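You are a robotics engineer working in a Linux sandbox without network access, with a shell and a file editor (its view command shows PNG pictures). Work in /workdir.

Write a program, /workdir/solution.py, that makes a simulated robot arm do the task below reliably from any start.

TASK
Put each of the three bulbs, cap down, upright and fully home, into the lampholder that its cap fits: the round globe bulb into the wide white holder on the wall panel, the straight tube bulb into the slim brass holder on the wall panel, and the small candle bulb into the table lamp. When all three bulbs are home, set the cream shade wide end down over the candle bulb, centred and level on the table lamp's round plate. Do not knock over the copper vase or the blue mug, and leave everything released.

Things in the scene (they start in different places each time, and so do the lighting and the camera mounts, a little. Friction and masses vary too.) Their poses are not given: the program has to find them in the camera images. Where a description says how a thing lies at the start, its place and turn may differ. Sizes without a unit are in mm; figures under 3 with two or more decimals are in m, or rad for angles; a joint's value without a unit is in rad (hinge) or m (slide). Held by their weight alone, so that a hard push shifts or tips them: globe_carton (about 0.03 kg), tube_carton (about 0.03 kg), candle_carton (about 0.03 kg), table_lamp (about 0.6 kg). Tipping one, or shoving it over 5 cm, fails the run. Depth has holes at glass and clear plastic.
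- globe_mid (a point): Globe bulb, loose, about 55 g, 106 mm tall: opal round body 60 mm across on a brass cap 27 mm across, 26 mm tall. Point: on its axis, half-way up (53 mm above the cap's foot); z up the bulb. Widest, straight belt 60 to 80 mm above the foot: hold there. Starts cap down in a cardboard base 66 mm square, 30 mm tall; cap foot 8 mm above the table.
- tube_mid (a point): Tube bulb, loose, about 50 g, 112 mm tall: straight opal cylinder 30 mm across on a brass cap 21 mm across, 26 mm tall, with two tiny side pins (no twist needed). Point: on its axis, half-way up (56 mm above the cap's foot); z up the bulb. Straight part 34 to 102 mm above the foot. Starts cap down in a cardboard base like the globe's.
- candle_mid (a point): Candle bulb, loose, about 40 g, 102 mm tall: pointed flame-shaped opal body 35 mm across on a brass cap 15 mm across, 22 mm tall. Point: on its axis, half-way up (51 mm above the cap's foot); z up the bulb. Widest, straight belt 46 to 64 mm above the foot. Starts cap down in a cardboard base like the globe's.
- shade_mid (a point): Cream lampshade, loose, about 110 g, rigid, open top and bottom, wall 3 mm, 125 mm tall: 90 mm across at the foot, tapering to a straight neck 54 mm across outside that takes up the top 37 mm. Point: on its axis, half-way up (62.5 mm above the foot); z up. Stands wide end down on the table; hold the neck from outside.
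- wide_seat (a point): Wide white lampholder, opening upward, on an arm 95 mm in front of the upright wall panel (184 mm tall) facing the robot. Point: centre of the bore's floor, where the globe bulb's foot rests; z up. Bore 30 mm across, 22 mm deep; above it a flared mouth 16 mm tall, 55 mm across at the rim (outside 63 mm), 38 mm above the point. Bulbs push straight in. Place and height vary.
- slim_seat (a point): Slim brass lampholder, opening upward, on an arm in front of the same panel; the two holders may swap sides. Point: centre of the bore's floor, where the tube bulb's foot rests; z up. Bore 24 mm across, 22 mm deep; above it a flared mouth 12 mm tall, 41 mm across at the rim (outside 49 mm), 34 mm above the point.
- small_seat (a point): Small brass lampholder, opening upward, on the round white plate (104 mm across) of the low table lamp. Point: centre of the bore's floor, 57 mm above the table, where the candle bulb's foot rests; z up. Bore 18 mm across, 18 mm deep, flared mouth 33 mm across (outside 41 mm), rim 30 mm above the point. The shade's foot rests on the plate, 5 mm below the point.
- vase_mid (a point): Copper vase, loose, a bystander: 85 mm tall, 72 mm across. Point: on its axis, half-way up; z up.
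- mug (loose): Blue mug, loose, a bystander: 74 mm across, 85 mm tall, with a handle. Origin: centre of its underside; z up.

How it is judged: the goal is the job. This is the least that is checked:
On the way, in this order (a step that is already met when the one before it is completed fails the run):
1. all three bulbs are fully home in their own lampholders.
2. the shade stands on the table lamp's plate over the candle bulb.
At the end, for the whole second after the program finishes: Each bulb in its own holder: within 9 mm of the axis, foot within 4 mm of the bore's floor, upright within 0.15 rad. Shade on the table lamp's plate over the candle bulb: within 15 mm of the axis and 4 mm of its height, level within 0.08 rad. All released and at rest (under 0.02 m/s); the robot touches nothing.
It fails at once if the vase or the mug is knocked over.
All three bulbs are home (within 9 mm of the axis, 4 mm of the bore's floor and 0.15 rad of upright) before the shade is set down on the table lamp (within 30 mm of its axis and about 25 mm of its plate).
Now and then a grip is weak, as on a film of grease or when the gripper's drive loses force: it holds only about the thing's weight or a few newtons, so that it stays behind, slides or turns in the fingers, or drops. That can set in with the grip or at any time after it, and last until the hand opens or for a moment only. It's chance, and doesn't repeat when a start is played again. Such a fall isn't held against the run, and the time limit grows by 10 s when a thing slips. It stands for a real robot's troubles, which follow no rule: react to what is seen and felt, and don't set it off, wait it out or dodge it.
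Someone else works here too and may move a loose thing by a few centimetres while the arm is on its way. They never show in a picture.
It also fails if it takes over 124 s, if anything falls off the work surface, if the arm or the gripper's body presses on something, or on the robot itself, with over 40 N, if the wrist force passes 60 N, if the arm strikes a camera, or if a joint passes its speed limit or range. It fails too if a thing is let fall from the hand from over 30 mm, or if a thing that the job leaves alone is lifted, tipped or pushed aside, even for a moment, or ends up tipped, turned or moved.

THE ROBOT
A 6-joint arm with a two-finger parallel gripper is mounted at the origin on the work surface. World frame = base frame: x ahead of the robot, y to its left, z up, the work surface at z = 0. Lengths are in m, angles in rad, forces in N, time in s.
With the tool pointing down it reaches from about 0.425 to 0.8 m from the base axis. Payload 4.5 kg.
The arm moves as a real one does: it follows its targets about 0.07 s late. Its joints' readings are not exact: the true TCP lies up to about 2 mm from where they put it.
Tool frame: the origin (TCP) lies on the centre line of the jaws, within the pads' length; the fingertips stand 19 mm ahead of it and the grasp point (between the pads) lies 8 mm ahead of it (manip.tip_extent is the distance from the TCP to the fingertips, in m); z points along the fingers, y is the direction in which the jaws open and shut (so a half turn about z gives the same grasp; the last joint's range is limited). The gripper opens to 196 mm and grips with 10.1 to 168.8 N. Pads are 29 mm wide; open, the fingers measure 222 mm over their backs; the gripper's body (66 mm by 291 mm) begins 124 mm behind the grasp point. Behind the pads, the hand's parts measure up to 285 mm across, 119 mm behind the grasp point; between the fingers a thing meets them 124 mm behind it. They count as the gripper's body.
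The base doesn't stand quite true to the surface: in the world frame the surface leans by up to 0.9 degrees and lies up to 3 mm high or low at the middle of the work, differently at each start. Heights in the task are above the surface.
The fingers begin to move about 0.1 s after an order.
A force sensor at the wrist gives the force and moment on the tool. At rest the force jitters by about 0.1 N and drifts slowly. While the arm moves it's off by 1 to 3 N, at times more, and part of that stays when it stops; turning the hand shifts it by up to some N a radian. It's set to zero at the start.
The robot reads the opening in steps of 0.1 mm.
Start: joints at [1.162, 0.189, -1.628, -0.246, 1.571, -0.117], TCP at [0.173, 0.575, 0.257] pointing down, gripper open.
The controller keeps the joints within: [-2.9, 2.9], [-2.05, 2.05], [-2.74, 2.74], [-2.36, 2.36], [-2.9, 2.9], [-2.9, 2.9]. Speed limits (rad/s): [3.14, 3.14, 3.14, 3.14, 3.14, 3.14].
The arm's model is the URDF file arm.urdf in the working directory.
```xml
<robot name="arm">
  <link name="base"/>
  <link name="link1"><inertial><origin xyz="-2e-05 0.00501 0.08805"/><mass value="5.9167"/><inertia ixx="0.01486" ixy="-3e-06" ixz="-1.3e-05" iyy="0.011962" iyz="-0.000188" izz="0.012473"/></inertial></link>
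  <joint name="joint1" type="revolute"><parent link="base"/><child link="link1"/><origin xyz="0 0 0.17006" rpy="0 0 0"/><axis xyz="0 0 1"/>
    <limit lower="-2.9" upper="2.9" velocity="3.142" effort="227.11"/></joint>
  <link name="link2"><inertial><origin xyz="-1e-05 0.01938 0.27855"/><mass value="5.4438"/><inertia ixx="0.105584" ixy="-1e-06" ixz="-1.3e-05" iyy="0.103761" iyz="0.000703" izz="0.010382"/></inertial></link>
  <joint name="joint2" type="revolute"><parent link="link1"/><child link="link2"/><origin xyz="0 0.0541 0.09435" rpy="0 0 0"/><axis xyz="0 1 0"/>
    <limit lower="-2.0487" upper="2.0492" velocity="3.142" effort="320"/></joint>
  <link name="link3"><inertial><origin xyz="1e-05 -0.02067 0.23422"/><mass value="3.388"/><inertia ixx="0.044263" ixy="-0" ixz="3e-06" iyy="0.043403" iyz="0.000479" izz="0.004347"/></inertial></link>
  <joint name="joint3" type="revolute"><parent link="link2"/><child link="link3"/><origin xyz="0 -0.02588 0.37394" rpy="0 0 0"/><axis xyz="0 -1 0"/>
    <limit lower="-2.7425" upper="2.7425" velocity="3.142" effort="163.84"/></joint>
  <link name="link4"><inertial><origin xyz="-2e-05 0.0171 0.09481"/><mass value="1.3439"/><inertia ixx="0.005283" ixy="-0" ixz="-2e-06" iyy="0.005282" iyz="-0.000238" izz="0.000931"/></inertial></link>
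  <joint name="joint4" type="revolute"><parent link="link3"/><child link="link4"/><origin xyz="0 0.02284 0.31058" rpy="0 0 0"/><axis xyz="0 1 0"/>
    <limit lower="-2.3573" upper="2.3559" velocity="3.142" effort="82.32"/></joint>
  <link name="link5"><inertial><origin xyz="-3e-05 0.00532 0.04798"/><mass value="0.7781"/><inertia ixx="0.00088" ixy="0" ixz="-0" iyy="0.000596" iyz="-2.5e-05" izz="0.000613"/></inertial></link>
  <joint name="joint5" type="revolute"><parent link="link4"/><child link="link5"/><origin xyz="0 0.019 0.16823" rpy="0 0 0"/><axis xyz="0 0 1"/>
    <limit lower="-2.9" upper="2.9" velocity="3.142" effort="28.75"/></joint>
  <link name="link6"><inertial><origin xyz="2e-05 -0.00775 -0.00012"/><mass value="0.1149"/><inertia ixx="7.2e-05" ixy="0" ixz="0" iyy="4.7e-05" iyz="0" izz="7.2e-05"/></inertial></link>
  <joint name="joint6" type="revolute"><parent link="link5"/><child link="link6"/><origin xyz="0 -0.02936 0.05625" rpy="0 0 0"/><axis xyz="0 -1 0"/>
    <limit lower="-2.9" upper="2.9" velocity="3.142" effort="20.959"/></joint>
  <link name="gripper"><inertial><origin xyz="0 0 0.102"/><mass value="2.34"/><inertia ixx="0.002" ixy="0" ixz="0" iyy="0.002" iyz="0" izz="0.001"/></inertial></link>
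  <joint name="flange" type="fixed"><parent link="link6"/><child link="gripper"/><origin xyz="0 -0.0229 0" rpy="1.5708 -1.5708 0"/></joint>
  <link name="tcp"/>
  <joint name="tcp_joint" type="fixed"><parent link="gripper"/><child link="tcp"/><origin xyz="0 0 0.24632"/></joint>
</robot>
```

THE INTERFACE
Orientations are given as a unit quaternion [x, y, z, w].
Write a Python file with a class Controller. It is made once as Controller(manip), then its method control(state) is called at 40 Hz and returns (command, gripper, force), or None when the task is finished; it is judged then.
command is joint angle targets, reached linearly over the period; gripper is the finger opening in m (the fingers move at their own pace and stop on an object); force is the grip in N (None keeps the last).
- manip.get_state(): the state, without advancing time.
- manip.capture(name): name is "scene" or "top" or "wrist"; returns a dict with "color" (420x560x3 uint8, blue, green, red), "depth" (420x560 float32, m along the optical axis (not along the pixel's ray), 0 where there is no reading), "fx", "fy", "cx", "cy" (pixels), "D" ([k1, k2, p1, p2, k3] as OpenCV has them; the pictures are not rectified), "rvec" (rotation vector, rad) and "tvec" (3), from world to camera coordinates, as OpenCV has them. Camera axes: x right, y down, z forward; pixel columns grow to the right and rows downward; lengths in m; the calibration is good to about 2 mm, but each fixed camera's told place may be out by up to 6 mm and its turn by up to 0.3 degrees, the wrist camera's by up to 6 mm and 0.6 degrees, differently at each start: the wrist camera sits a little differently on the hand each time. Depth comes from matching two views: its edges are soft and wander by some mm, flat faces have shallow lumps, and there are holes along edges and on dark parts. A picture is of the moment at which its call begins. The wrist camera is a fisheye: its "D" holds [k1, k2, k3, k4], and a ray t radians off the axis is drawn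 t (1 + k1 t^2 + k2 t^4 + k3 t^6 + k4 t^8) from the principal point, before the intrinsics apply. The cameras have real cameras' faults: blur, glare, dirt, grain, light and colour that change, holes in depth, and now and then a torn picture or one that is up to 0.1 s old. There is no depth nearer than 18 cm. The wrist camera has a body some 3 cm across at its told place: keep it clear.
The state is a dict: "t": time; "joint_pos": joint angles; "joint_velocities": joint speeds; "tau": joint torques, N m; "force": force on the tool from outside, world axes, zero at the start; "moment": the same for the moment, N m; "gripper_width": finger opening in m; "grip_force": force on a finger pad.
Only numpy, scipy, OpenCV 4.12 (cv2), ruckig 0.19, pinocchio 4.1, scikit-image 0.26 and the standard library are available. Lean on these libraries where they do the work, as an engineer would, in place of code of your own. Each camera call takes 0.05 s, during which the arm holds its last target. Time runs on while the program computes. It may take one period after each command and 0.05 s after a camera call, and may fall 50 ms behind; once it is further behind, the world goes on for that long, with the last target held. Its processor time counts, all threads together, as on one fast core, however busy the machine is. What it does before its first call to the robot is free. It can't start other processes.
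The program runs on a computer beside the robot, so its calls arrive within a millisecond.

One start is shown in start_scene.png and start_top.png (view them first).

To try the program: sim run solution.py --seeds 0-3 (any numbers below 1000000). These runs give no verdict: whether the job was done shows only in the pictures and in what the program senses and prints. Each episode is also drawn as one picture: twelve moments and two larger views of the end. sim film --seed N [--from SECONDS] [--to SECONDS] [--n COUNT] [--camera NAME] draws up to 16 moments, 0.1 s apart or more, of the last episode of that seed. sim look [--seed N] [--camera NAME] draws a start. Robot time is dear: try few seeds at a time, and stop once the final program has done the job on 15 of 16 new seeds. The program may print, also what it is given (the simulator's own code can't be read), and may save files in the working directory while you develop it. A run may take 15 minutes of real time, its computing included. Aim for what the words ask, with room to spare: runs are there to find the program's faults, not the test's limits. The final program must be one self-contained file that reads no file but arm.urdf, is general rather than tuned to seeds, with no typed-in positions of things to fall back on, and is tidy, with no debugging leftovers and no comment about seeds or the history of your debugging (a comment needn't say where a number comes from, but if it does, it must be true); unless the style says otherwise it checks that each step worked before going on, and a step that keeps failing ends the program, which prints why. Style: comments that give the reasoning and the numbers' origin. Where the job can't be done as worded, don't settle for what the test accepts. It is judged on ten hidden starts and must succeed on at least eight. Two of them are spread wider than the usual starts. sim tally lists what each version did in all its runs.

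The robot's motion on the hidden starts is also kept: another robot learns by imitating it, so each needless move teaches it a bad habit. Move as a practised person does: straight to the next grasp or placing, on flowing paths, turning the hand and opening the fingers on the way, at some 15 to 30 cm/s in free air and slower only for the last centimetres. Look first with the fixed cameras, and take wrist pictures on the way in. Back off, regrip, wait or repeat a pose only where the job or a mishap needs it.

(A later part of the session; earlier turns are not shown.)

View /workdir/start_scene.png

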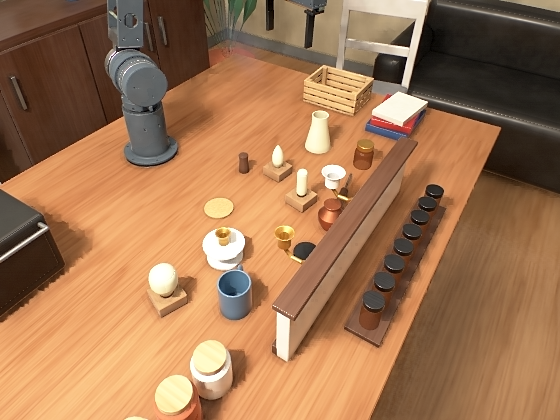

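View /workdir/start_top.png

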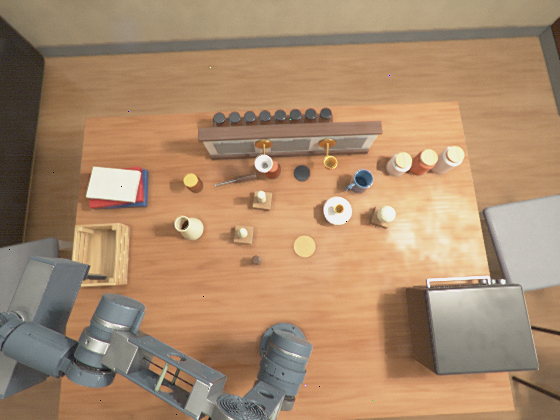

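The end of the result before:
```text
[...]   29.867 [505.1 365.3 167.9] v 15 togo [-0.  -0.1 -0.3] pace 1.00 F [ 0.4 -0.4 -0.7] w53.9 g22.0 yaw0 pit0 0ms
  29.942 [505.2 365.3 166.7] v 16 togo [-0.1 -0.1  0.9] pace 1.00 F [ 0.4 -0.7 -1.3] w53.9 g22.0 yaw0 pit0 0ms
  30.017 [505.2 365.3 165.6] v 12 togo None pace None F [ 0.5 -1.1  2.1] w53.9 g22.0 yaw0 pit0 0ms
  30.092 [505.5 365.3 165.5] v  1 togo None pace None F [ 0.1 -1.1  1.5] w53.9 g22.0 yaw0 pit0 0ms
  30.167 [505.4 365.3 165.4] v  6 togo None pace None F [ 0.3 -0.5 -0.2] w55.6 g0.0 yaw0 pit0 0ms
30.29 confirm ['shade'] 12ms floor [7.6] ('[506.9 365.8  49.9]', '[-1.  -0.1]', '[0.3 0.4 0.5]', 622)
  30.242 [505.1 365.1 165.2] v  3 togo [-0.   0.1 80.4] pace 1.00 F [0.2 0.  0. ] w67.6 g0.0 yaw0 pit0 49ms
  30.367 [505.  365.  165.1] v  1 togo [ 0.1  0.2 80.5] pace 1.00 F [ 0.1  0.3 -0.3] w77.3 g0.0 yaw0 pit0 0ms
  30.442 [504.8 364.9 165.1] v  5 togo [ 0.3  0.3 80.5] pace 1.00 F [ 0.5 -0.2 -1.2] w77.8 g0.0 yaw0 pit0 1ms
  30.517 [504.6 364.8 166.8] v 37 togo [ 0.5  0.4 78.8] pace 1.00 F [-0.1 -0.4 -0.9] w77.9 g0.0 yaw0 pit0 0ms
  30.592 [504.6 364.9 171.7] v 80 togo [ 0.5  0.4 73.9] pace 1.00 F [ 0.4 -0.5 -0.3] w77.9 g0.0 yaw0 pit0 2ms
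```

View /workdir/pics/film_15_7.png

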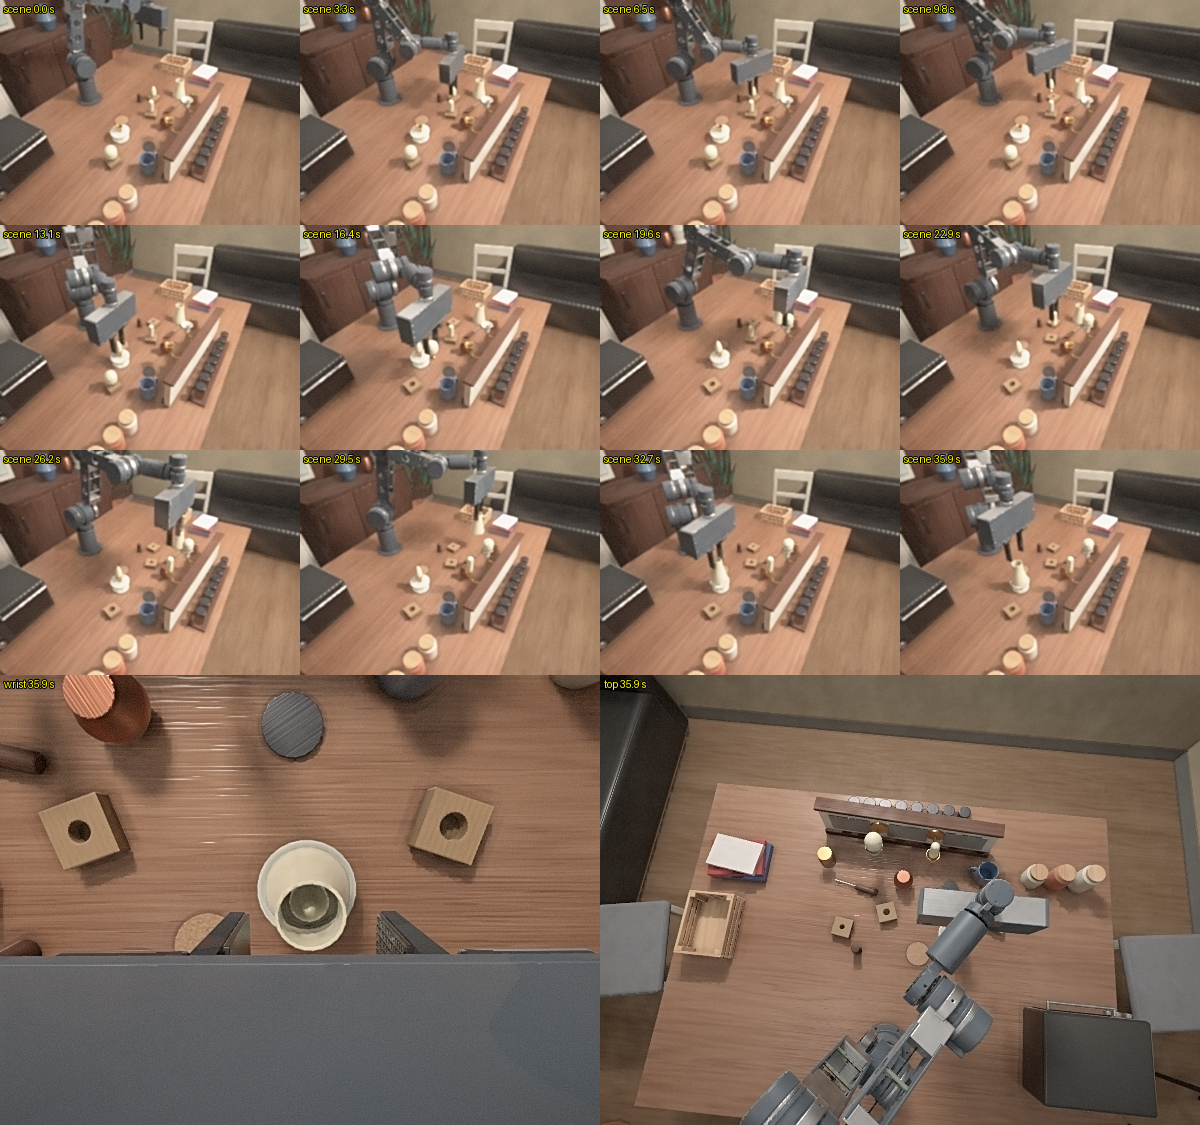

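```bash
cd /workdir; cp solution.py dev/v1_solution.py; python3 - <<'E'
exec(open('dev/ed.py').read())
between('class Mishap(Exception):','# ---------------------------------------------------------------- shapes','''class Mishap(Exception):
    """A step went wrong. Another try may mend it; if none does, the program ends."""


class WeakGrip(Mishap):
    """The grip gave way while the thing was still over the place it was taken from."""


''')
rep("        self.height_known = start_height is not None\n","""        self.height_known = start_height is not None
        self.confirmed = False              # by the wrist camera
        self.astray = False                 # it has to be looked for
        self.backdrop = None                # once it has strayed: a chart of all that is not it
""")
rep('''    def surface(self, step=1):''','''    def grip_point(self):
        return self.pos + self.grip_height * self.axis

    def upright(self):
        return self.axis[2] > np.cos(0.15)

    def surface(self, step):''')
between("    def grown(self, margin):","def tall_spots",'''    def grown(self, margin, lift=0.0):
        result = HeightMap()
        result.heights = cv2.dilate(self.heights, disc(round(margin / self.CELL))) + np.float32(lift)
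        return result

    def depth_into(self, points):
        """How far each set of points would have to rise to be clear."""
        return (self.heights[self.cells(points)] - points[..., 2]).max(axis=-1)

    def above(self, points):
        return points[points[:, 2] > self.heights[self.cells(points)]]


def clusters(points, least):
    """Groups of points that touch when seen from above, the largest first."""
    chart = HeightMap(points)
    labels = ndimage.label(chart.grown(chart.CELL).heights > 0)[0][chart.cells(points)]
    counts = np.bincount(labels, minlength=1)
    return [points[labels == label] for label in np.argsort(-counts) if counts[label] >= least]


''')
rep('''    def fit(self, shape, lowest, *guess):
        """Fit a shape to the points above a height, in the table frame."""
        if self.floor is None:
            return None
        return fit_shape(shape, self.points[self.points[:, 2] > lowest], self.hand.act(self.eye), *guess)
''','''    def above(self, height):
        return self.points[self.points[:, 2] > height]

    def fit(self, shape, points, *guess):
        """Fit a shape to some of the points, in the table frame."""
        return fit_shape(shape, points, self.hand.act(self.eye), *guess)

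    def fit_anyhow(self, shape, points):
        """Fit a shape that may stand or lie any way to a cluster of points."""
        top = np.percentile(points[:, 2], 98)
        crown = points[points[:, 2] > top - 0.02].mean(axis=0)
        guesses = [(np.r_[crown[:2], top - shape.top], UP)]
        centre = points.mean(axis=0)
        length = np.linalg.eigh(np.cov(points.T))[1][:, -1]
        level = [np.array([np.cos(a), np.sin(a), 0]) for a in np.arange(0, 2 * np.pi, np.pi / 4)]
        for axis in [length, -length] + level:
            guesses.append((centre - 0.6 * shape.radius * UP - shape.top / 2 * axis, axis))
        fits = [fit for guess in guesses if (fit := self.fit(shape, points, *guess, shifts(0.016, 0.008), LOOSE))]
        best = max(fits, key=lambda fit: fit.support, default=None)
        # It has to be all of the cluster and a fair part of the shape.
        return best if best and best.support > 0.75 * len(points) and self.coverage(best, shape) > 0.3 else None
''')
rep('''        self.floor = None
''','''        self.floor, self.hand, self.points = None, hand, self.in_hand[:0]
''')
between("# How far a fit may stray","class Controller","")
rep("MIN_POINTS = 40\n",'''# How far a fit may stray in x, y, z and its two tilts.
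STANDING = np.array([0.01, 0.01, 0.0003, 1e-3, 1e-3])
ON_WALL = np.array([0.01, 0.01, 0.01, 1e-3, 1e-3])
LOOSE = np.array([0.01, 0.01, 0.01, 0.2, 0.2])
GRIPPED = np.array([0.005, 0.002, 0.01, 0.1, 1e-3])     # the pads fix y and the tilt towards them

MIN_POINTS = 40
''')
rep('''def hand_outline(''','''    def clear(self, joints, chart):
        """Whether the wrist's links, some 6 cm thick, stay off the chart and the arm's own base."""
        pin.forwardKinematics(self.model, self.data, joints)
        near, far = (self.table.actInv(self.data.oMi[k].translation) for k in (4, 6))
        links = np.linspace(near, far, 5)
        return chart.depth_into(links) < -0.06 and np.hypot(links[:, 0], links[:, 1]).min() > 0.16


def hand_outline(''')
rep("        return None\n\n\n    def clear","        return None\n\n    def clear")
rep("    lift = np.r_[UP, 0, 0]\n","")
rep("start + min(rise, 0.03) * lift, poses, [goal + h * lift","start + min(rise, 0.03) * LIFT, poses, [goal + h * LIFT")
rep("UP = np.array([0.0, 0.0, 1.0])\n","UP = np.array([0.0, 0.0, 1.0])\nLIFT = np.r_[UP, 0.0, 0.0]      # the same for a hand pose\n")
rep('''def timed(points, speeds):''','''def direct(start, goal, legs):
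    """Hand poses for a short, free way: across at the present height, then down by `legs`."""
    over = np.r_[goal[:2], start[2], goal[3:]]
    legs = [(height, speed) for height, speed in legs[:-1] if goal[2] + height < start[2]] + legs[-1:]
    points = np.vstack([start, over, [goal + height * LIFT for height, _ in legs]])
    return timed(points, np.r_[0.1, [speed for _, speed in legs]])


def timed(points, speeds):''')
rep("def __init__(self, path, goal):\n        self.path, self.planned_goal, self.goal = path, goal, goal","def __init__(self, path, goal, top_pace):\n        self.path, self.planned_goal, self.goal = path, goal, goal")
rep("self.clock, self.pace = 0.0, 1.0","self.clock, self.pace, self.top_pace = 0.0, top_pace, top_pace")
rep("min(self.pace_limit, np.sqrt","min(self.top_pace, self.pace_limit, np.sqrt")
between("# ---------------------------------------------------------------- the job",None,'''# ---------------------------------------------------------------- the job

GRIP = 22.0                 # N: 20 times the heaviest thing's weight, yet a jammed bulb still yields
BUMP = 14.0                 # N: well over the 1 to 3 N by which the sensor is off in motion
TOUCH = 3.0                 # N: reached about 0.6 mm after contact
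JOINT_SPEED = 1.7           # rad/s: a good half of the limit
APPROACH_GAP = 0.017        # between each finger and a thing about to be gripped
RELEASE_GAP = 0.012
TRIES = 6

# The ways down, as (height above the goal, speed). Seating aims 5 mm too low and ends by touch.
DOWN_TO_GRASP = [(0.0, 0.13)]
DOWN_TO_TABLE = [(0.012, 0.10), (0.0, 0.025)]
DOWN_TO_SEAT = [(0.034, 0.11), (0.005, 0.06), (-0.005, 0.016)]


class Controller:
    def __init__(self, manip):
        self.manip = manip
        self.arm = Arm()
        # Each is gripped in the middle of its straight part; the tube a little higher, so that
        # the fingers stay above more of its neighbours.
        self.globe = Thing("globe bulb", Shape(GLOBE), BULB_FOOT, grip_height=0.070, grip_width=0.060)
        self.tube = Thing("tube bulb", Shape(TUBE), BULB_FOOT, grip_height=0.076, grip_width=0.030)
        self.candle = Thing("candle bulb", Shape(CANDLE), BULB_FOOT, grip_height=0.055, grip_width=0.035)
        self.shade = Thing("shade", Shape(SHADE, wall=0.003), 0.0, grip_height=0.105, grip_width=0.054)
        self.wide = Thing("wide holder", Shape(WIDE, wall=0.003))
        self.slim = Thing("slim holder", Shape(SLIM, wall=0.003))
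        self.lamp = Thing("table lamp", Shape(LAMP, wall=0.003), LAMP_SEAT)
        self.lamp_with_candle = Shape(LAMP, CANDLE, wall=0.003)
        self.things = [self.globe, self.tube, self.candle, self.shade, self.wide, self.slim, self.lamp]
        self.lookalikes = {self.tube: self.candle, self.candle: self.tube, self.wide: self.slim, self.slim: self.wide}

        self.rays = {}
        self.floors = []            # the surface's z in the wrist pictures so far
        self.move = None
        self.grip = GRIP
        self.force_zero = np.zeros(3)
        self.fingers_free = 0.0     # the height above which the fingers have left what they let go
        self.held = None            # (foot, axis) of the carried thing, in the hand frame
        self.job = self.run()

    def control(self, state):
        self.state = state
        try:
            return next(self.job, None)
        except Mishap as reason:
            print(f"Stopped: {reason}")
            return None

    def run(self):
        self.joints = self.home = np.array(self.state["joint_pos"])
        self.opening = self.state["gripper_width"]
        yield from self.survey()
        for bulb, holder in self.bulb_order():
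            yield from self.deliver(bulb, holder, 0.0)
        self.things.remove(self.candle)         # from here on it is part of the lamp
        self.lamp.shape = self.lamp_with_candle
        yield from self.deliver(self.shade, self.lamp, -PLATE_BELOW_SEAT)
        yield from self.withdraw(0.07)
        print("Done: three bulbs home and the shade on the lamp.")

    def bulb_order(self):
        """The order of the bulbs that makes the shortest way."""
        def way(order):
            stops = [self.pose] + [thing.pos for pair in order for thing in pair] + [self.shade.pos]
            return sum(np.linalg.norm(b[:2] - a[:2]) for a, b in zip(stops, stops[1:]))

        pairs = (self.globe, self.wide), (self.tube, self.slim), (self.candle, self.lamp)
        return min(itertools.permutations(pairs), key=way)

    def deliver(self, thing, seat, offset):
        """Bring a thing to rest `offset` above a seat, going on from wherever a mishap leaves it."""
        trouble = None
        for _ in range(TRIES):
            try:
                yield from self.stop()
                if isinstance(trouble, WeakGrip):
                    yield from self.put_back(thing)
                if self.held is None and thing.astray:
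                    yield from self.find(thing)
                    if at_home(thing, seat, offset):
                        return
                if seat.astray:
                    yield from self.inspect(seat)
                if self.held is None:
                    yield from self.pick(thing, seat, offset)
                yield from self.place(thing, seat, offset)
                return
            except Mishap as mishap:
                print(f"{self.state['t']:.1f} s, {thing.name}: {mishap}")
                trouble = mishap
        yield from self.stop()
        raise Mishap(f"the {thing.name} was not in place after {TRIES} tries ({trouble})")

    # ------------------------------------------------------------ looking

    def capture(self, camera):
        picture = self.manip.capture(camera)
        if camera not in self.rays:
            self.rays[camera] = pixel_rays(picture, fisheye=camera == "wrist")
        return picture

    def fixed_views(self):
        return [FixedView(self.capture(camera), self.rays[camera]) for camera in ("top", "scene")]

    def survey(self):
        """Find the things and the table's lean, chart the obstacles, and calibrate the wrist camera."""
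        for attempt in range(TRIES):
            try:
                views = self.fixed_views()
                identify(self.things, views)
                picture = self.capture("wrist")
                self.told_mount = self.arm.hand(self.joints).actInv(camera_to_world(picture))
                seen = transformed(self.told_mount, self.rays["wrist"] * picture["depth"][..., None])
                self.mount = mount_error(seen[picture["depth"] > 0], self.opening) * self.told_mount
                break
            except Mishap:
                if attempt == TRIES - 1:
                    raise
                yield from self.wait(0.1)

        normal = np.mean([view.normal for view in views], axis=0)
        self.arm.table = pin.SE3(turn_up_to(normal), np.zeros(3))
        hand = self.arm.hand(self.joints)
        self.pose = np.r_[hand.translation, pin.rpy.matrixToRpy(hand.rotation)[[2, 1]]]
        self.wrist_view(picture, self.state)

        # The job's own things are charted from their shapes, as they move. Under 12 mm is
        # depth noise; over 0.23 m is the robot itself.
        points = np.vstack([view.solid for view in views])
        points = points[(points[:, 2] > 0.012) & (points[:, 2] < 0.23)]
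        for thing in self.things:
            own = np.linalg.norm(points[:, :2] - thing.pos[:2], axis=1) < thing.shape.radius + 0.022
            lowest = {None: thing.pos[2] - 0.02, BULB_FOOT: CARTON_TOP + 0.006}.get(thing.start_height, 0)
            points = points[~(own & (points[:, 2] > lowest))]
        self.clutter = HeightMap(points)

    def look(self):
        before = self.manip.get_state()
        picture = self.capture("wrist")
        self.state = self.manip.get_state()
        return self.wrist_view(picture, before)

    def wrist_view(self, picture, state):
        hand = self.arm.table.actInv(camera_to_world(picture)) * self.told_mount.inverse()
        joints = np.array(state["joint_pos"])
        ahead = self.arm.hand(joints + DT * np.array(state["joint_velocities"]))
        velocity = (ahead.translation - self.arm.hand(joints).translation) / DT
        view = WristView(picture["depth"], self.rays["wrist"], self.mount, hand, velocity, state["gripper_width"])
        if view.floor is not None:
            self.floors.append(view.floor)
        return view

    def floor(self):
        """The surface's z under the hand. The median outvotes an old picture taken on the way down."""
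        return np.median(self.floors[-3:]) if self.floors else 0.0

    def track(self, thing, view):
        """Refine a thing's pose from a wrist picture. True if it can now be relied on."""
        fixed = thing.start_height is None
        fit = view.fit_near(thing, thing.pos)
        if fit is None:
            return fixed and thing.confirmed
        # A sliver, at the picture's edge or behind the carried thing, fits many places. It can
        # only show that an earlier reading still holds.
        coverage = view.coverage(fit, thing.shape)
        seen_before = np.trace(thing.cov) < 0.004 ** 2
        if coverage < 0.22:
            return (fixed and thing.confirmed) or (seen_before and fit.support_before > 0.85 * fit.support)

        # Kalman update, unless the reading is over 4 sigma away: then the thing has been moved.
        drift = view.velocity * (1, 1, 0)
        cov = fit.cov + np.outer(drift, drift) * 0.005 ** 2 + (0.0003 / coverage) ** 2 * np.eye(3)
        prior = thing.cov + 0.0005 ** 2 * np.eye(3)     # the joints' errors change as the arm moves
        miss = fit.pos - thing.pos
        weight = np.linalg.inv(prior + cov)
        agrees = miss @ weight @ miss < 16
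        if agrees and thing.backdrop is None:
            thing.pos, thing.cov = thing.pos + prior @ weight @ miss, prior - prior @ weight @ prior
        else:
            thing.pos, thing.axis, thing.cov = fit.pos, fit.axis, cov
        thing.height_known |= coverage > 0.7
        # Now and then a picture is up to 0.1 s old. That matters only if the hand moves sideways,
        # and then it shows as a clash with the reading before.
        thing.confirmed = (agrees and seen_before) or np.linalg.norm(drift) < 0.02
        return thing.confirmed

    def check_grip(self, thing, view):
        """See whether the carried thing has slid or turned. True unless that is still in doubt."""
        foot, axis = self.held
        fit = view.fit_in_hand(thing.shape, foot, axis, shifts(0.0, 0.04)[:, 2:] * axis, GRIPPED)
        if fit is None:
            return True
        # Small shifts are mostly the camera's own error. Taking them in part, across the jaws
        # and along the fingers, cancels the same error in the reading of the seat.
        shift = fit.pos + thing.grip_height * fit.axis - foot - thing.grip_height * axis
        if np.linalg.norm(shift) < 0.004:
            shift *= (0, 1, 1) / (1 + np.diag(fit.cov) / 0.0005 ** 2)
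        self.held = foot + shift, axis
        # The tilt is read only to about 0.03 rad, worse on the round globe, so the tilt from the
        # grasp stands until two pictures agree on another.
        before, self.axis_seen = self.axis_seen, fit.axis
        if np.linalg.norm(fit.axis - axis) < 0.07:
            return True
        if np.linalg.norm(fit.axis - before) < 0.05:
            self.held = fit.pos, fit.axis
            return True
        return False

    # ------------------------------------------------------------ finding what has gone astray

    def find(self, thing):
        """Find a thing that has slipped or is not where it was, and see that it has come to rest.

        It is whatever fits its shape among the points that the chart does not explain: first
        from here, then from above where it was lost, then wherever the fixed cameras see something new.
        """
        yield from self.release(thing)
        thing.backdrop = self.chart(thing).grown(0.01, lift=0.01)
        if (yield from self.spot(thing)):
            return
        yield from self.hover(thing.pos)
        if self.swap_if_mistaken(thing, self.look()) or (yield from self.spot(thing)):
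            return
        points = np.vstack([view.solid for view in self.fixed_views()])
        reach = np.hypot(points[:, 0], points[:, 1])
        points = points[(points[:, 2] < 0.14) & (reach > 0.25) & (reach < 0.85)]
        for cluster in clusters(self.chart(thing).grown(0.02, lift=0.015).above(points), least=25)[:3]:
            yield from self.hover(cluster.mean(axis=0))
            if (yield from self.spot(thing)):
                return
        raise Mishap("it is nowhere to be seen")

    def spot(self, thing):
        """Look for a stray thing from here, until two pictures show it at rest. True if they do."""
        before = None
        for _ in range(20):
            view = self.look()
            found = clusters(thing.backdrop.above(view.points), MIN_POINTS)
            found.sort(key=lambda cluster: np.linalg.norm(cluster[:, :2].mean(axis=0) - thing.pos[:2]))
            fit = next((fit for cluster in found[:3] if (fit := view.fit_anyhow(thing.shape, cluster))), None)
            if fit is None:
                return False
            thing.pos, thing.axis, thing.cov = fit.pos, fit.axis, fit.cov
            # Standing, it cannot be rolling.
            if thing.upright() or (before is not None and np.linalg.norm(thing.grip_point() - before) < 0.002):
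                thing.astray = False
                return True
            before = thing.grip_point()
            yield from self.wait(0.2)
        return False

    def inspect(self, seat):
        """Get a clear look at a seat that could not be made out on the way in."""
        yield from self.hover(seat.pos)
        for _ in range(3):
            view = self.look()
            if self.track(seat, view) or self.swap_if_mistaken(seat, view):
                seat.astray = False
                return
        identify([seat], self.fixed_views())
        raise Mishap(f"the {seat.name} is not where it was seen")

    def swap_if_mistaken(self, thing, view):
        """If the fixed cameras took a thing and its lookalike for each other, put that right."""
        other = self.lookalikes.get(thing)
        if other is None or other.confirmed or thing.confirmed or view.fit_near(other, thing.pos) is None:
            return False
        thing.pos, other.pos = other.pos, thing.pos
        thing.cov = other.cov = UNSURE
        thing.astray, thing.backdrop = False, None
        return True

    def hover(self, spot):
        """Go to where the wrist camera sees a spot well: above it and a little short of it."""
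        yaw = np.arctan2(spot[1], spot[0])
        reach = np.clip(np.hypot(spot[0], spot[1]) - 0.07, MIN_REACH, 0.72)
        goal = np.array([reach * np.cos(yaw), reach * np.sin(yaw), max(0.2, self.pose[2] - 0.05), yaw, 0.0])
        outline = self.outline(self.state["gripper_width"])
        chart = self.chart().grown(BERTH, self.floor())
        goal[2] += max(0, chart.depth_into(placed(outline, [goal]))[0] + HEADROOM)
        move = self.plan([goal], chart, outline, 0.0, [(0.0, CRUISE)])
        while not move.done():
            yield from self.step()
        yield from self.wait(0.1)

    # ------------------------------------------------------------ planning

    def chart(self, *ignored):
        """The heights of everything on the table, but for some things and what is carried or lost."""
        chart = HeightMap(np.vstack([thing.surface(3) for thing in self.things if thing not in ignored
                                     and not (self.held and thing is self.carried)]))
        chart.heights = np.maximum(chart.heights, self.clutter.heights)
        return chart

    def outline(self, opening):
        """The hand, with what it carries."""
        points = hand_outline(opening, self.mount.translation)
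        if self.held is None:
            return points
        foot, axis = self.held
        return np.vstack([points, foot + thin(self.carried.shape.surface, 300) @ turn_up_to(axis).T])

    def ranked(self, poses, opening, chart, awkwardness=0.0):
        """The hand poses that have room and are in reach, the best first: roomy, with little turning."""
        poses = np.array(poses)
        points = placed(hand_outline(opening, self.mount.translation), poses)
        charts = [chart.grown(margin, self.floor()) for margin in (0.005, 0.01, 0.02, 0.03)]
        room = sum(grown.depth_into(points) < -0.002 for grown in charts)
        # At yaw 0 the gripper's long body lies along the panel and the camera looks ahead.
        cost = np.abs(poses[:, 3]) + 0.5 * np.abs(poses[:, 3] - self.pose[3]) - 0.35 * room + awkwardness
        for i in np.argsort(cost):
            azimuth = np.arctan2(poses[i, 1], poses[i, 0])
            seed = np.r_[azimuth, self.home[1:5], azimuth - poses[i, 3]]
            if room[i] and (joints := self.arm.solve(poses[i], seed)) is not None and self.arm.clear(joints, charts[-1]):
                yield poses[i]

    def plan(self, goals, chart, outline, rise, legs):
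        """Start a move to the first of the goals that the arm can follow the route to."""
        for goal in itertools.islice(goals, 6):
            path = route(self.pose, goal, outline, chart, rise, legs)
            way = [self.joints]
            for pose in path[::4]:
                way.append(self.arm.solve(pose, way[-1]))
                if way[-1] is None or not self.arm.clear(way[-1], chart):
                    break
            else:
                fastest = np.abs(np.diff(way, axis=0)).max() / (4 * DT)
                return self.start(path, goal, min(1.0, JOINT_SPEED / max(fastest, 1e-6)))
        raise Mishap("there is no room for the hand, or no way there")

    def grasp_pose(self, thing, yaw, pitch):
        """The hand pose for a thing's grip point, raised if a fingertip would meet the table."""
        point = thing.grip_point()
        lowest = FINGERTIP * np.cos(pitch) + PAD_HALF * abs(np.sin(pitch))
        return np.r_[point[:2], max(point[2], lowest + 0.004) + self.floor(), yaw, pitch]

    def grasp_poses(self, thing, seat, offset, opening):
        if thing.upright():
            poses = [self.grasp_pose(thing, yaw, 0.0) for yaw in np.radians(np.arange(-100, 101, 10))]
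            return self.ranked(poses, opening, self.chart(thing))
        # A fallen thing is taken with the hand leaning over its top and the camera on the side of
        # its foot. The rest of the turn to upright is the hand's lean at the seat, so the two
        # share it. Closing, the fingers swivel the thing by the odd 0.25 rad.
        tilt = np.arccos(thing.axis[2])
        azimuth = np.arctan2(thing.pos[1], thing.pos[0])
        heading = azimuth + (np.arctan2(-thing.axis[1], -thing.axis[0]) - azimuth + np.pi) % (2 * np.pi) - np.pi
        poses, awkwardness = [], []
        for lean in np.radians([0, 15, 30, 45, 60, 75]):
            held = -thing.grip_height * leaning(lean), leaning(lean)
            if -0.3 < tilt - lean < 1.2 and next(self.seat_poses(thing, seat, offset, held), None) is not None:
                for swivel in (0.0, -0.25, 0.25):
                    poses.append(self.grasp_pose(thing, heading + swivel, lean - tilt))
                    awkwardness.append(4 * abs(swivel) + max(lean, tilt - lean))
        return self.ranked(poses, opening, self.chart(thing), np.array(awkwardness)) if poses else []

    def seat_pose(self, seat, offset, yaw, held):
        """The hand pose that stands a carried thing upright on a seat."""
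        foot, axis = held
        pose = np.r_[seat.pos + (offset + self.floor()) * UP, yaw, np.arctan2(-axis[0], axis[2])]
        pose[:3] -= hand_rotation(pose) @ foot
        return pose

    def seat_poses(self, thing, seat, offset, held):
        poses = [self.seat_pose(seat, offset, yaw, held) for yaw in np.radians(np.arange(-150, 151, 10))]
        return self.ranked(poses, thing.grip_width + 2 * RELEASE_GAP, self.chart(thing, seat))

    # ------------------------------------------------------------ following a move

    def command(self, pose):
        joints = self.arm.solve(pose, self.joints)
        if joints is None:
            self.move = None
            raise Mishap("the path leaves the arm's reach")
        self.pose, self.joints = pose, joints
        return joints, self.opening, self.grip

    def wait(self, seconds):
        for _ in range(round(seconds / DT)):
            yield self.joints, self.opening, self.grip

    def push(self):
        """The force on the hand, less the sensor's drift."""
        return np.array(self.state["force"]) - self.force_zero

    def hand_position(self):
        return self.arm.hand(np.array(self.state["joint_pos"])).translation

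    def start(self, path, goal, top_pace=1.0):
        self.move = Move(path, goal, top_pace)
        self.bump_limit = BUMP + np.linalg.norm(self.push())
        return self.move

    def step(self, look=False):
        """One period of the current move, and a wrist picture after it if asked for."""
        push = self.push()
        if np.linalg.norm(push) > self.bump_limit:
            yield from self.recoil(push)
            raise Mishap("the hand met something")
        pose = self.move.advance()
        if not look:
            yield self.command(pose)
            return None
        # A picture holds the target for two periods. Running one ahead before it and catching
        # up one after it keeps the arm flowing.
        yield self.command(self.move.advance())
        self.move.advance()
        return self.look()

    def recoil(self, push):
        """Take the force off at once: the arm lags its targets and would go on pressing."""
        self.move = None
        away = self.hand_position()
        for _ in range(8):
            away = away + 0.001 * (push / np.linalg.norm(push) + UP)
            yield self.command(np.r_[away, self.pose[3:]])

    def stop(self):
        if self.move is not None:
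            self.move.pace_limit = 0.0
            while self.move.pace > 0 or self.move.bend_left() > 1e-4:
                yield self.command(self.move.advance())
            self.move = None

    def withdraw(self, height):
        goal = self.pose + height * LIFT
        move = self.start(direct(self.pose, goal, [(0.0, 0.18)]), goal)
        while not move.done():
            yield from self.step()

    def approach(self, target, gate_height, goal_now, ready, first_look=np.inf):
        """Follow the move down to a gate just above the target, correcting it from wrist pictures.

        The hand flows through the gate if the target has been seen well, the correction is nearly
        made and `ready`, called each period with the picture if any, agrees. Otherwise it waits
        there and looks again.
        """
        move = self.move
        gate = move.passes(gate_height)
        move.halt_at = gate
        # The first look is from some 15 cm away, the last from straight above with time to stop.
        looks = [gate - seconds / DT for seconds in (1.0, 0.62, 0.3)]
        if first_look < looks[0] - 0.2 / DT:
            looks.insert(0, first_look)
        width = self.state["gripper_width"]
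        spare, sure = 6, False
        while True:
            due = bool(looks) and move.clock >= looks[0]
            again = not looks and not sure and move.pace < 0.5 * move.top_pace
            shifted = self.held is not None and abs(self.state["gripper_width"] - width) > 0.002
            view = yield from self.step(look=due or again or shifted)
            looks = [moment for moment in looks if not due or moment > move.clock]
            agreed = ready(view)
            if view is not None:
                width = self.state["gripper_width"]
                sure = self.track(target, view) and not looks and (agreed or self.held is None)
                move.aim(goal_now())
                spare -= again
                if not sure and spare == 0:
                    target.astray = True
                    raise Mishap(f"the wrist camera does not show the {target.name}")
            passed = sure and agreed and move.bend_left() < 0.004
            move.halt_at = np.inf if passed else gate
            if passed and move.clock >= gate:
                return

    # ------------------------------------------------------------ picking

    def pick(self, thing, seat, offset):
        opening = thing.grip_width + 2 * APPROACH_GAP
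        gate = thing.surface(20)[:, 2].max() - thing.grip_point()[2] + FINGERTIP + 0.008
        if not thing.upright() and not seat.confirmed:
            yield from self.inspect(seat)       # a leaning hand will not see it as well
        goal = self.grasp_pose(thing, self.pose[3], 0.0)
        apart = np.linalg.norm(goal[:2] - self.pose[:2])
        thing.astray = True                     # until it is in the hand
        if thing.upright() and thing.confirmed and apart < (0.03 if self.pose[2] > goal[2] + gate else RELEASE_GAP):
            self.start(direct(self.pose, goal, DOWN_TO_GRASP), goal)    # a regrip: the hand is there already
        else:
            yield from self.reach_for(thing, self.grasp_poses(thing, seat, offset, opening), opening, gate)
        yield from self.close_on(thing)
        thing.astray = False

    def reach_for(self, thing, goals, opening, gate):
        outline = np.vstack([self.outline(opening), self.outline(self.opening)])
        legs = [(gate + 0.055, CRUISE)] + (DOWN_TO_GRASP if thing.upright() else DOWN_TO_TABLE)
        move = self.plan(goals, self.chart().grown(BERTH, self.floor()), outline, 0.0, legs)
        others = self.chart(thing).grown(0.005, self.floor())

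        def goal_now():
            goal = self.grasp_pose(thing, *move.goal[3:])
            if np.linalg.norm(goal - move.planned_goal) > 0.012:
                if others.depth_into(placed(self.outline(opening), [goal]))[0] > 0:
                    thing.astray = thing.confirmed = False
                    raise Mishap("it has been moved, and needs another grasp")
            return goal

        def fingers_open(view):
            if self.pose[2] > self.fingers_free or move.pace == 0:
                self.opening, self.fingers_free = opening, 0.0
            return abs(self.state["gripper_width"] - opening) < 0.006

        yield from self.approach(thing, gate, goal_now, fingers_open)

    def close_on(self, thing):
        """Finish the way down, grip, and check that the fingers hold the expected width."""
        move = self.move
        while not move.done():
            # The fingers take 0.3 s to close in, so they are told before the hand is there.
            closing = 0.1 + (self.opening - thing.grip_width) / 2 / 0.11
            if thing.upright() and move.clock > move.end - closing / DT:
                self.opening = 0.0
            yield from self.step()
            if not thing.upright() and self.push()[2] > 2 * TOUCH:      # a fingertip is on the table
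                yield self.command(np.r_[self.pose[:2], self.hand_position()[2] + 0.002, self.pose[3:]])
                break
        self.move, self.opening, self.grip = None, 0.0, GRIP
        for _ in range(round(0.8 / DT)):
            yield from self.wait(DT)
            if self.state["grip_force"] > 0.7 * GRIP:
                break
        width = self.state["gripper_width"]
        if abs(width - thing.grip_width) > 0.003:
            raise Mishap(f"the fingers closed to {width * 1000:.0f} mm")

        # The pads have centred and straightened it between them.
        rotation = hand_rotation(self.pose)
        axis = rotation.T @ thing.axis * (1, 0, 1)
        axis /= np.linalg.norm(axis)
        point = rotation.T @ (thing.grip_point() + self.floor() * UP - self.pose[:3]) * (1, 0, 1)
        self.held, self.carried, self.axis_seen = (point - thing.grip_height * axis, axis), thing, axis
        self.taken = self.pose, self.held[0]

    # ------------------------------------------------------------ placing

    def place(self, thing, seat, offset):
        gate = seat.shape.top - offset + 0.008
        # 65 mm straight up, rounded, takes the cap out of the carton (22 mm) before the turn begins.
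        move = self.plan(self.seat_poses(thing, seat, offset, self.held), self.chart().grown(BERTH, self.floor()),
                         self.outline(thing.grip_width), 0.065, [(gate + 0.045, CRUISE)] + DOWN_TO_SEAT)
        taken_at, taken_foot = self.taken
        feeble = 0

        def goal_now():
            return self.seat_pose(seat, offset, move.goal[3], self.held)

        def watch_grip(view):
            nonlocal feeble
            self.check_not_lost(thing)
            settled = view is None or self.check_grip(thing, view)
            feeble = feeble + 1 if self.state["grip_force"] < 0.4 * GRIP else 0
            if (feeble > 1 or np.linalg.norm(self.held[0] - taken_foot) > 0.007
                    or self.state["gripper_width"] < thing.grip_width - 0.003):
                # Still over its old place, it can be set down and gripped afresh. Further on,
                # the best hope is to hold tighter and get it to its seat.
                if np.linalg.norm(self.pose[:2] - taken_at[:2]) < 0.01 and move.clock < move.passes(gate) - 0.5 / DT:
                    raise WeakGrip("the grip is weak")
                self.grip = 1.6 * GRIP
            return settled

        lifted = np.argmax(move.path[:, 2] > move.path[0, 2] + 0.018)
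        yield from self.approach(seat, gate, goal_now, watch_grip, lifted)
        yield from self.lower(thing, goal_now)
        thing.pos, thing.axis = seat.pos + offset * UP, UP
        yield from self.release(thing)
        self.confirm(thing, seat, offset)

    def check_not_lost(self, thing):
        """The thing is gone only once the fingers have shut: they may yet hold it by its tip."""
        if self.state["gripper_width"] < 0.006:
            pose, _ = self.taken
            if np.linalg.norm(self.pose[:2] - pose[:2]) > 0.02:
                thing.pos = self.hand_position() * (1, 1, 0)
            self.held, thing.astray = None, True
            raise Mishap("it has slipped out of the fingers")

    def lower(self, thing, goal_now):
        """Lower the carried thing until it is felt to stand, yielding sideways to a flared mouth."""
        move = self.move
        self.bump_limit = 35.0
        blocked, unloaded = 0, 0.0
        while not move.done():
            # Held up early, it may have slid down in the fingers and be standing already.
            view = yield from self.step(look=blocked % 20 == 19)
            self.check_not_lost(thing)
            if view is not None:
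                self.check_grip(thing, view)
                move.aim(np.r_[move.goal[:2], goal_now()[2], move.goal[3:]])
            push = self.push()
            # The touch is judged against the force just before it, which includes the thing's weight.
            if self.hand_position()[2] > move.goal[2] + 0.004:
                unloaded += 0.2 * (np.clip(push[2], -TOUCH, 1.0) - unloaded)
            elif push[2] - unloaded > TOUCH:
                break
            move.pace_limit = np.clip(2.2 - np.linalg.norm(push - unloaded * UP) / TOUCH, 0, 1)
            # 1.5 mm/s per N, beyond the sensor's 2 N, is slow enough to be stable with the arm's lag.
            side = np.linalg.norm(push[:2])
            if side > 2.0:
                move.aim(move.goal + np.r_[push[:2] / side * min(side - 2.0, 5.0) * 0.0015 * DT, 0, 0, 0])
            blocked += move.pace < 0.3 or view is not None
            if blocked > 2.5 / DT:
                raise Mishap("it does not go in")
        self.move = None
        yield self.command(np.r_[self.pose[:2], self.hand_position()[2], self.pose[3:]])

    def put_back(self, thing):
        """Stand a weakly gripped thing back where it was taken from, and let go."""
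        taken_at, taken_foot = self.taken

        def goal_now():
            return taken_at + np.r_[hand_rotation(taken_at) @ (taken_foot - self.held[0]), 0, 0]

        yield from self.wait(0.075)     # the arm's lag
        if self.state["gripper_width"] > 0.006:
            self.check_grip(thing, self.look())
            if self.pose[2] > goal_now()[2] + 0.004:
                self.start(direct(self.pose, goal_now(), DOWN_TO_SEAT), goal_now())
                yield from self.lower(thing, goal_now)
        yield from self.release(thing)
        thing.astray = not self.track(thing, self.look())

    def release(self, thing):
        """Open the fingers just clear of the thing."""
        self.opening = max(thing.grip_width + 2 * RELEASE_GAP, self.opening)
        for _ in range(round(1.0 / DT)):
            if self.state["gripper_width"] > self.opening - RELEASE_GAP:
                break
            yield from self.wait(DT)
        self.held = None
        self.fingers_free = self.pose[2] + thing.shape.top - thing.grip_height + FINGERTIP + 0.01

    def confirm(self, thing, seat, offset):
        """See that the released thing stands where it should."""
        self.force_zero = np.array(self.state["force"])
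        home = seat.pos + offset * UP
        for _ in range(3):
            view = self.look()
            fit = view.fit(thing.shape, view.above(home[2] + 0.042), home, UP, shifts(0.008, 0.024), LOOSE)
            if fit:
                thing.pos, thing.axis, thing.cov = fit.pos, fit.axis, fit.cov
                if at_home(thing, seat, offset):
                    return
        thing.astray = True
        raise Mishap("it does not stand home")


def at_home(thing, seat, offset):
    """Judged at the grip point, which is seen best: 7 mm there is under 0.13 rad of lean."""
    miss = thing.grip_point() - seat.pos - (offset + thing.grip_height) * UP
    return (thing.upright() and np.linalg.norm(miss[:2]) < 0.007
            and abs(miss[2]) < 0.0025 + 2 * min(np.sqrt(thing.cov[2, 2]), 0.0015))


def leaning(angle):
    """A carried thing's axis in the hand frame, if the hand must pitch by `angle` to stand it up."""
    return np.array([-np.sin(angle), 0.0, np.cos(angle)])
''')
rep("        self.cov = None\n","        self.cov = UNSURE\n")
rep("class Thing:","UNSURE = 0.01 ** 2 * np.eye(3)      # covariance of a place known from the fixed cameras only\n\n\nclass Thing:")
rep("        thing.pos = places[i, chosen[i]]\n","        thing.pos, thing.cov = places[i, chosen[i]], UNSURE\n")
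rep("    def fit_anyhow(",'''    def fit_near(self, thing, pos):
        """Fit a thing near a place, allowing for what is unknown about it."""
        if thing.backdrop is not None:
            return self.fit(thing.shape, thing.backdrop.above(self.points), pos, thing.axis, shifts(0.024), LOOSE)
        # Leave out what it stands on or in: only the upper part of a bulb shows, for one.
        points = self.above(pos[2] + (0.03 if thing.grip_height else -0.012))
        # Anything on the table may have been moved by a few centimetres. Half a flared mouth fits
        # as well higher and further back, so a holder's height, once known, is kept.
        trials = shifts(0.016 if thing.start_height is None else 0.056, 0.0 if thing.height_known else 0.016)
        return self.fit(thing.shape, points, pos, thing.axis, trials, STANDING if thing.height_known else ON_WALL)

    def fit_anyhow(''')
rep("closing = 0.1 + (self.opening - thing.grip_width) / 2 / 0.11\n            if thing.upright() and move.clock > move.end - closing / DT:","if thing.upright() and move.clock > move.end - closing / DT:")
rep('''        move = self.move
        while not move.done():
            # The fingers take 0.3 s to close in, so they are told before the hand is there.
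''','''        move = self.move
        # The fingers start 0.1 s late and close in at 0.11 m/s each: they are told on the way.
        closing = 0.1 + (self.opening - thing.grip_width) / 2 / 0.11
        while not move.done():
''')
save()
E
cat > dev/summ.py <<'E'
import sys
from show import *
np.set_printoptions(precision=1,suppress=True,linewidth=200)
for s in sys.argv[1:]:
    L=load(s);S=[e for e in L if e[0]=='st'];looks=sum(e[0]=='cap' for e in L)
    slow=[e[1]['t'] for e in S if e[4] and e[4][1]<.6]
    ep=[t for a,t in zip([-9]+slow,slow) if t-a>.3]
    weak=[e[1]['t'] for e in S if e[2] and e[2][1]==0 and 0<e[1]['grip_force']<8];weak=[t for a,t in zip([-9]+weak,weak) if t-a>.3]
    print('seed',s,'T %.1f'%S[-1][1]['t'],'caps',looks,'slowed at',np.array(ep),'weak',np.array(weak),'first move %.2f'%S[1][1]['t'])
    last={};out=[]
    for e in L:
        if e[0]=='st':st=e
        if e[0]=='fit' and e[4] is not None and e[3]:
            n=e[3][0].split()[0]
            if e[2]=='confirm':
                seat={'globe':'wide','tube':'slim','candle':'table','shade':'table'}[n];h={'globe':.07,'tube':.076,'candle':.055,'shade':.105}[n]
                W=[x for x in S if e[1]-1.3<x[1]['t']<e[1]];Fm=np.array([x[1]['force']-x[6] for x in W]);g=[x for x in W if x[4]][-1]
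                out.append(f"{n}: miss{(e[4][0]+h*(e[4][1]-[0,0,1])-last[seat])*1000} Fxy{np.linalg.norm(Fm[:,:2],axis=1).max():.1f} Fz{Fm[:,2].max():.1f} touch{(g[3][2]-g[4][0][2])*1000:.1f} yaw{np.degrees(g[3][3]):.0f}")
            elif e[4][3]>(400 if n=='table' else 250):last[n]=e[4][0]
    print('   '+'\n   '.join(out))
E
time dev/go.sh 7-10; cd dev; python3 summ.py 7 8 9 10
```

```text
seed 7: ran (30.64 s, 0.52 s of it while the program computed)
  peaks (forces smoothed over 0.04 s; joint_speed as a share of its limit): {'wrist_N': 8.08, 'joint_speed': 0.39}
    Done: three bulbs home and the shade on the lamp.
seed 8: ran (29.34 s, 0.42 s of it while the program computed)
  peaks (forces smoothed over 0.04 s; joint_speed as a share of its limit): {'wrist_N': 7.92, 'joint_speed': 0.38}; upsets: ['table_lamp was moved 16 mm at 19.5 s']
    Done: three bulbs home and the shade on the lamp.
seed 9: ran (29.67 s, 0.23 s of it while the program computed)
  peaks (forces smoothed over 0.04 s; joint_speed as a share of its limit): {'wrist_N': 7.99, 'joint_speed': 0.37}; upsets: ['table_lamp was moved 22 mm at 19.6 s']
    Done: three bulbs home and the shade on the lamp.
seed 10: ran (30.03 s, 0.28 s of it while the program computed)
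  peaks (forces smoothed over 0.04 s; joint_speed as a share of its limit): {'wrist_N': 8.32, 'joint_speed': 0.44}
    Done: three bulbs home and the shade on the lamp.
4 run
seed 7 drawn, picture: /workdir/pics/film_19_7.png
seed 7 T 29.3 caps 35 slowed at [] weak [] first move 0.69
   candle: miss[-0.   0.3 -0.6] Fxy2.8 Fz8.5 touch34.4 yaw0
   globe: miss[ 0.3 -0.2  0. ] Fxy2.0 Fz3.3 touch102.5 yaw0
   tube: miss[ 0.  -0.7  0.6] Fxy2.7 Fz6.3 touch97.4 yaw0
   shade: miss[-1.  -1.9 -5.5] Fxy1.9 Fz6.4 touch-70.0 yaw0
seed 8 T 28.0 caps 36 slowed at [19.9] weak [23.4] first move 0.59
   globe: miss[-0.3  1.2 -0.3] Fxy4.5 Fz6.8 touch113.9 yaw0
   tube: miss[-0.7 -0.6 -0.2] Fxy4.0 Fz5.4 touch135.6 yaw0
   candle: miss[ 0.3 -0.4 -0.2] Fxy3.1 Fz9.2 touch7.1 yaw0
   shade: miss[ 0.1 -0.5 -6.1] Fxy2.4 Fz5.1 touch-70.0 yaw0
seed 9 T 28.4 caps 36 slowed at [20.1] weak [] first move 0.40
   globe: miss[-1.  -0.6 -0.7] Fxy3.8 Fz6.1 touch104.3 yaw0
   tube: miss[-0.1 -0.5 -0.8] Fxy1.5 Fz6.9 touch146.0 yaw0
   candle: miss[ 1.4  2.2 -1.1] Fxy3.3 Fz7.1 touch7.5 yaw0
   shade: miss[ 0.5  2.  -6.7] Fxy2.2 Fz4.5 touch-70.0 yaw0
seed 10 T 28.7 caps 35 slowed at [] weak [9.9] first move 0.46
   tube: miss[0.3 0.6 0.2] Fxy1.9 Fz4.8 touch120.1 yaw0
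   globe: miss[ 0.7 -0.8 -0.3] Fxy2.7 Fz9.6 touch138.2 yaw0
   candle: miss[ 0.4  0.3 -0.1] Fxy2.0 Fz7.5 touch7.0 yaw0
   shade: miss[-0.3 -0.4 -5.8] Fxy1.6 Fz5.7 touch-70.0 yaw0

real	2m46.973s
user	0m0.085s
sys	0m0.047s
```

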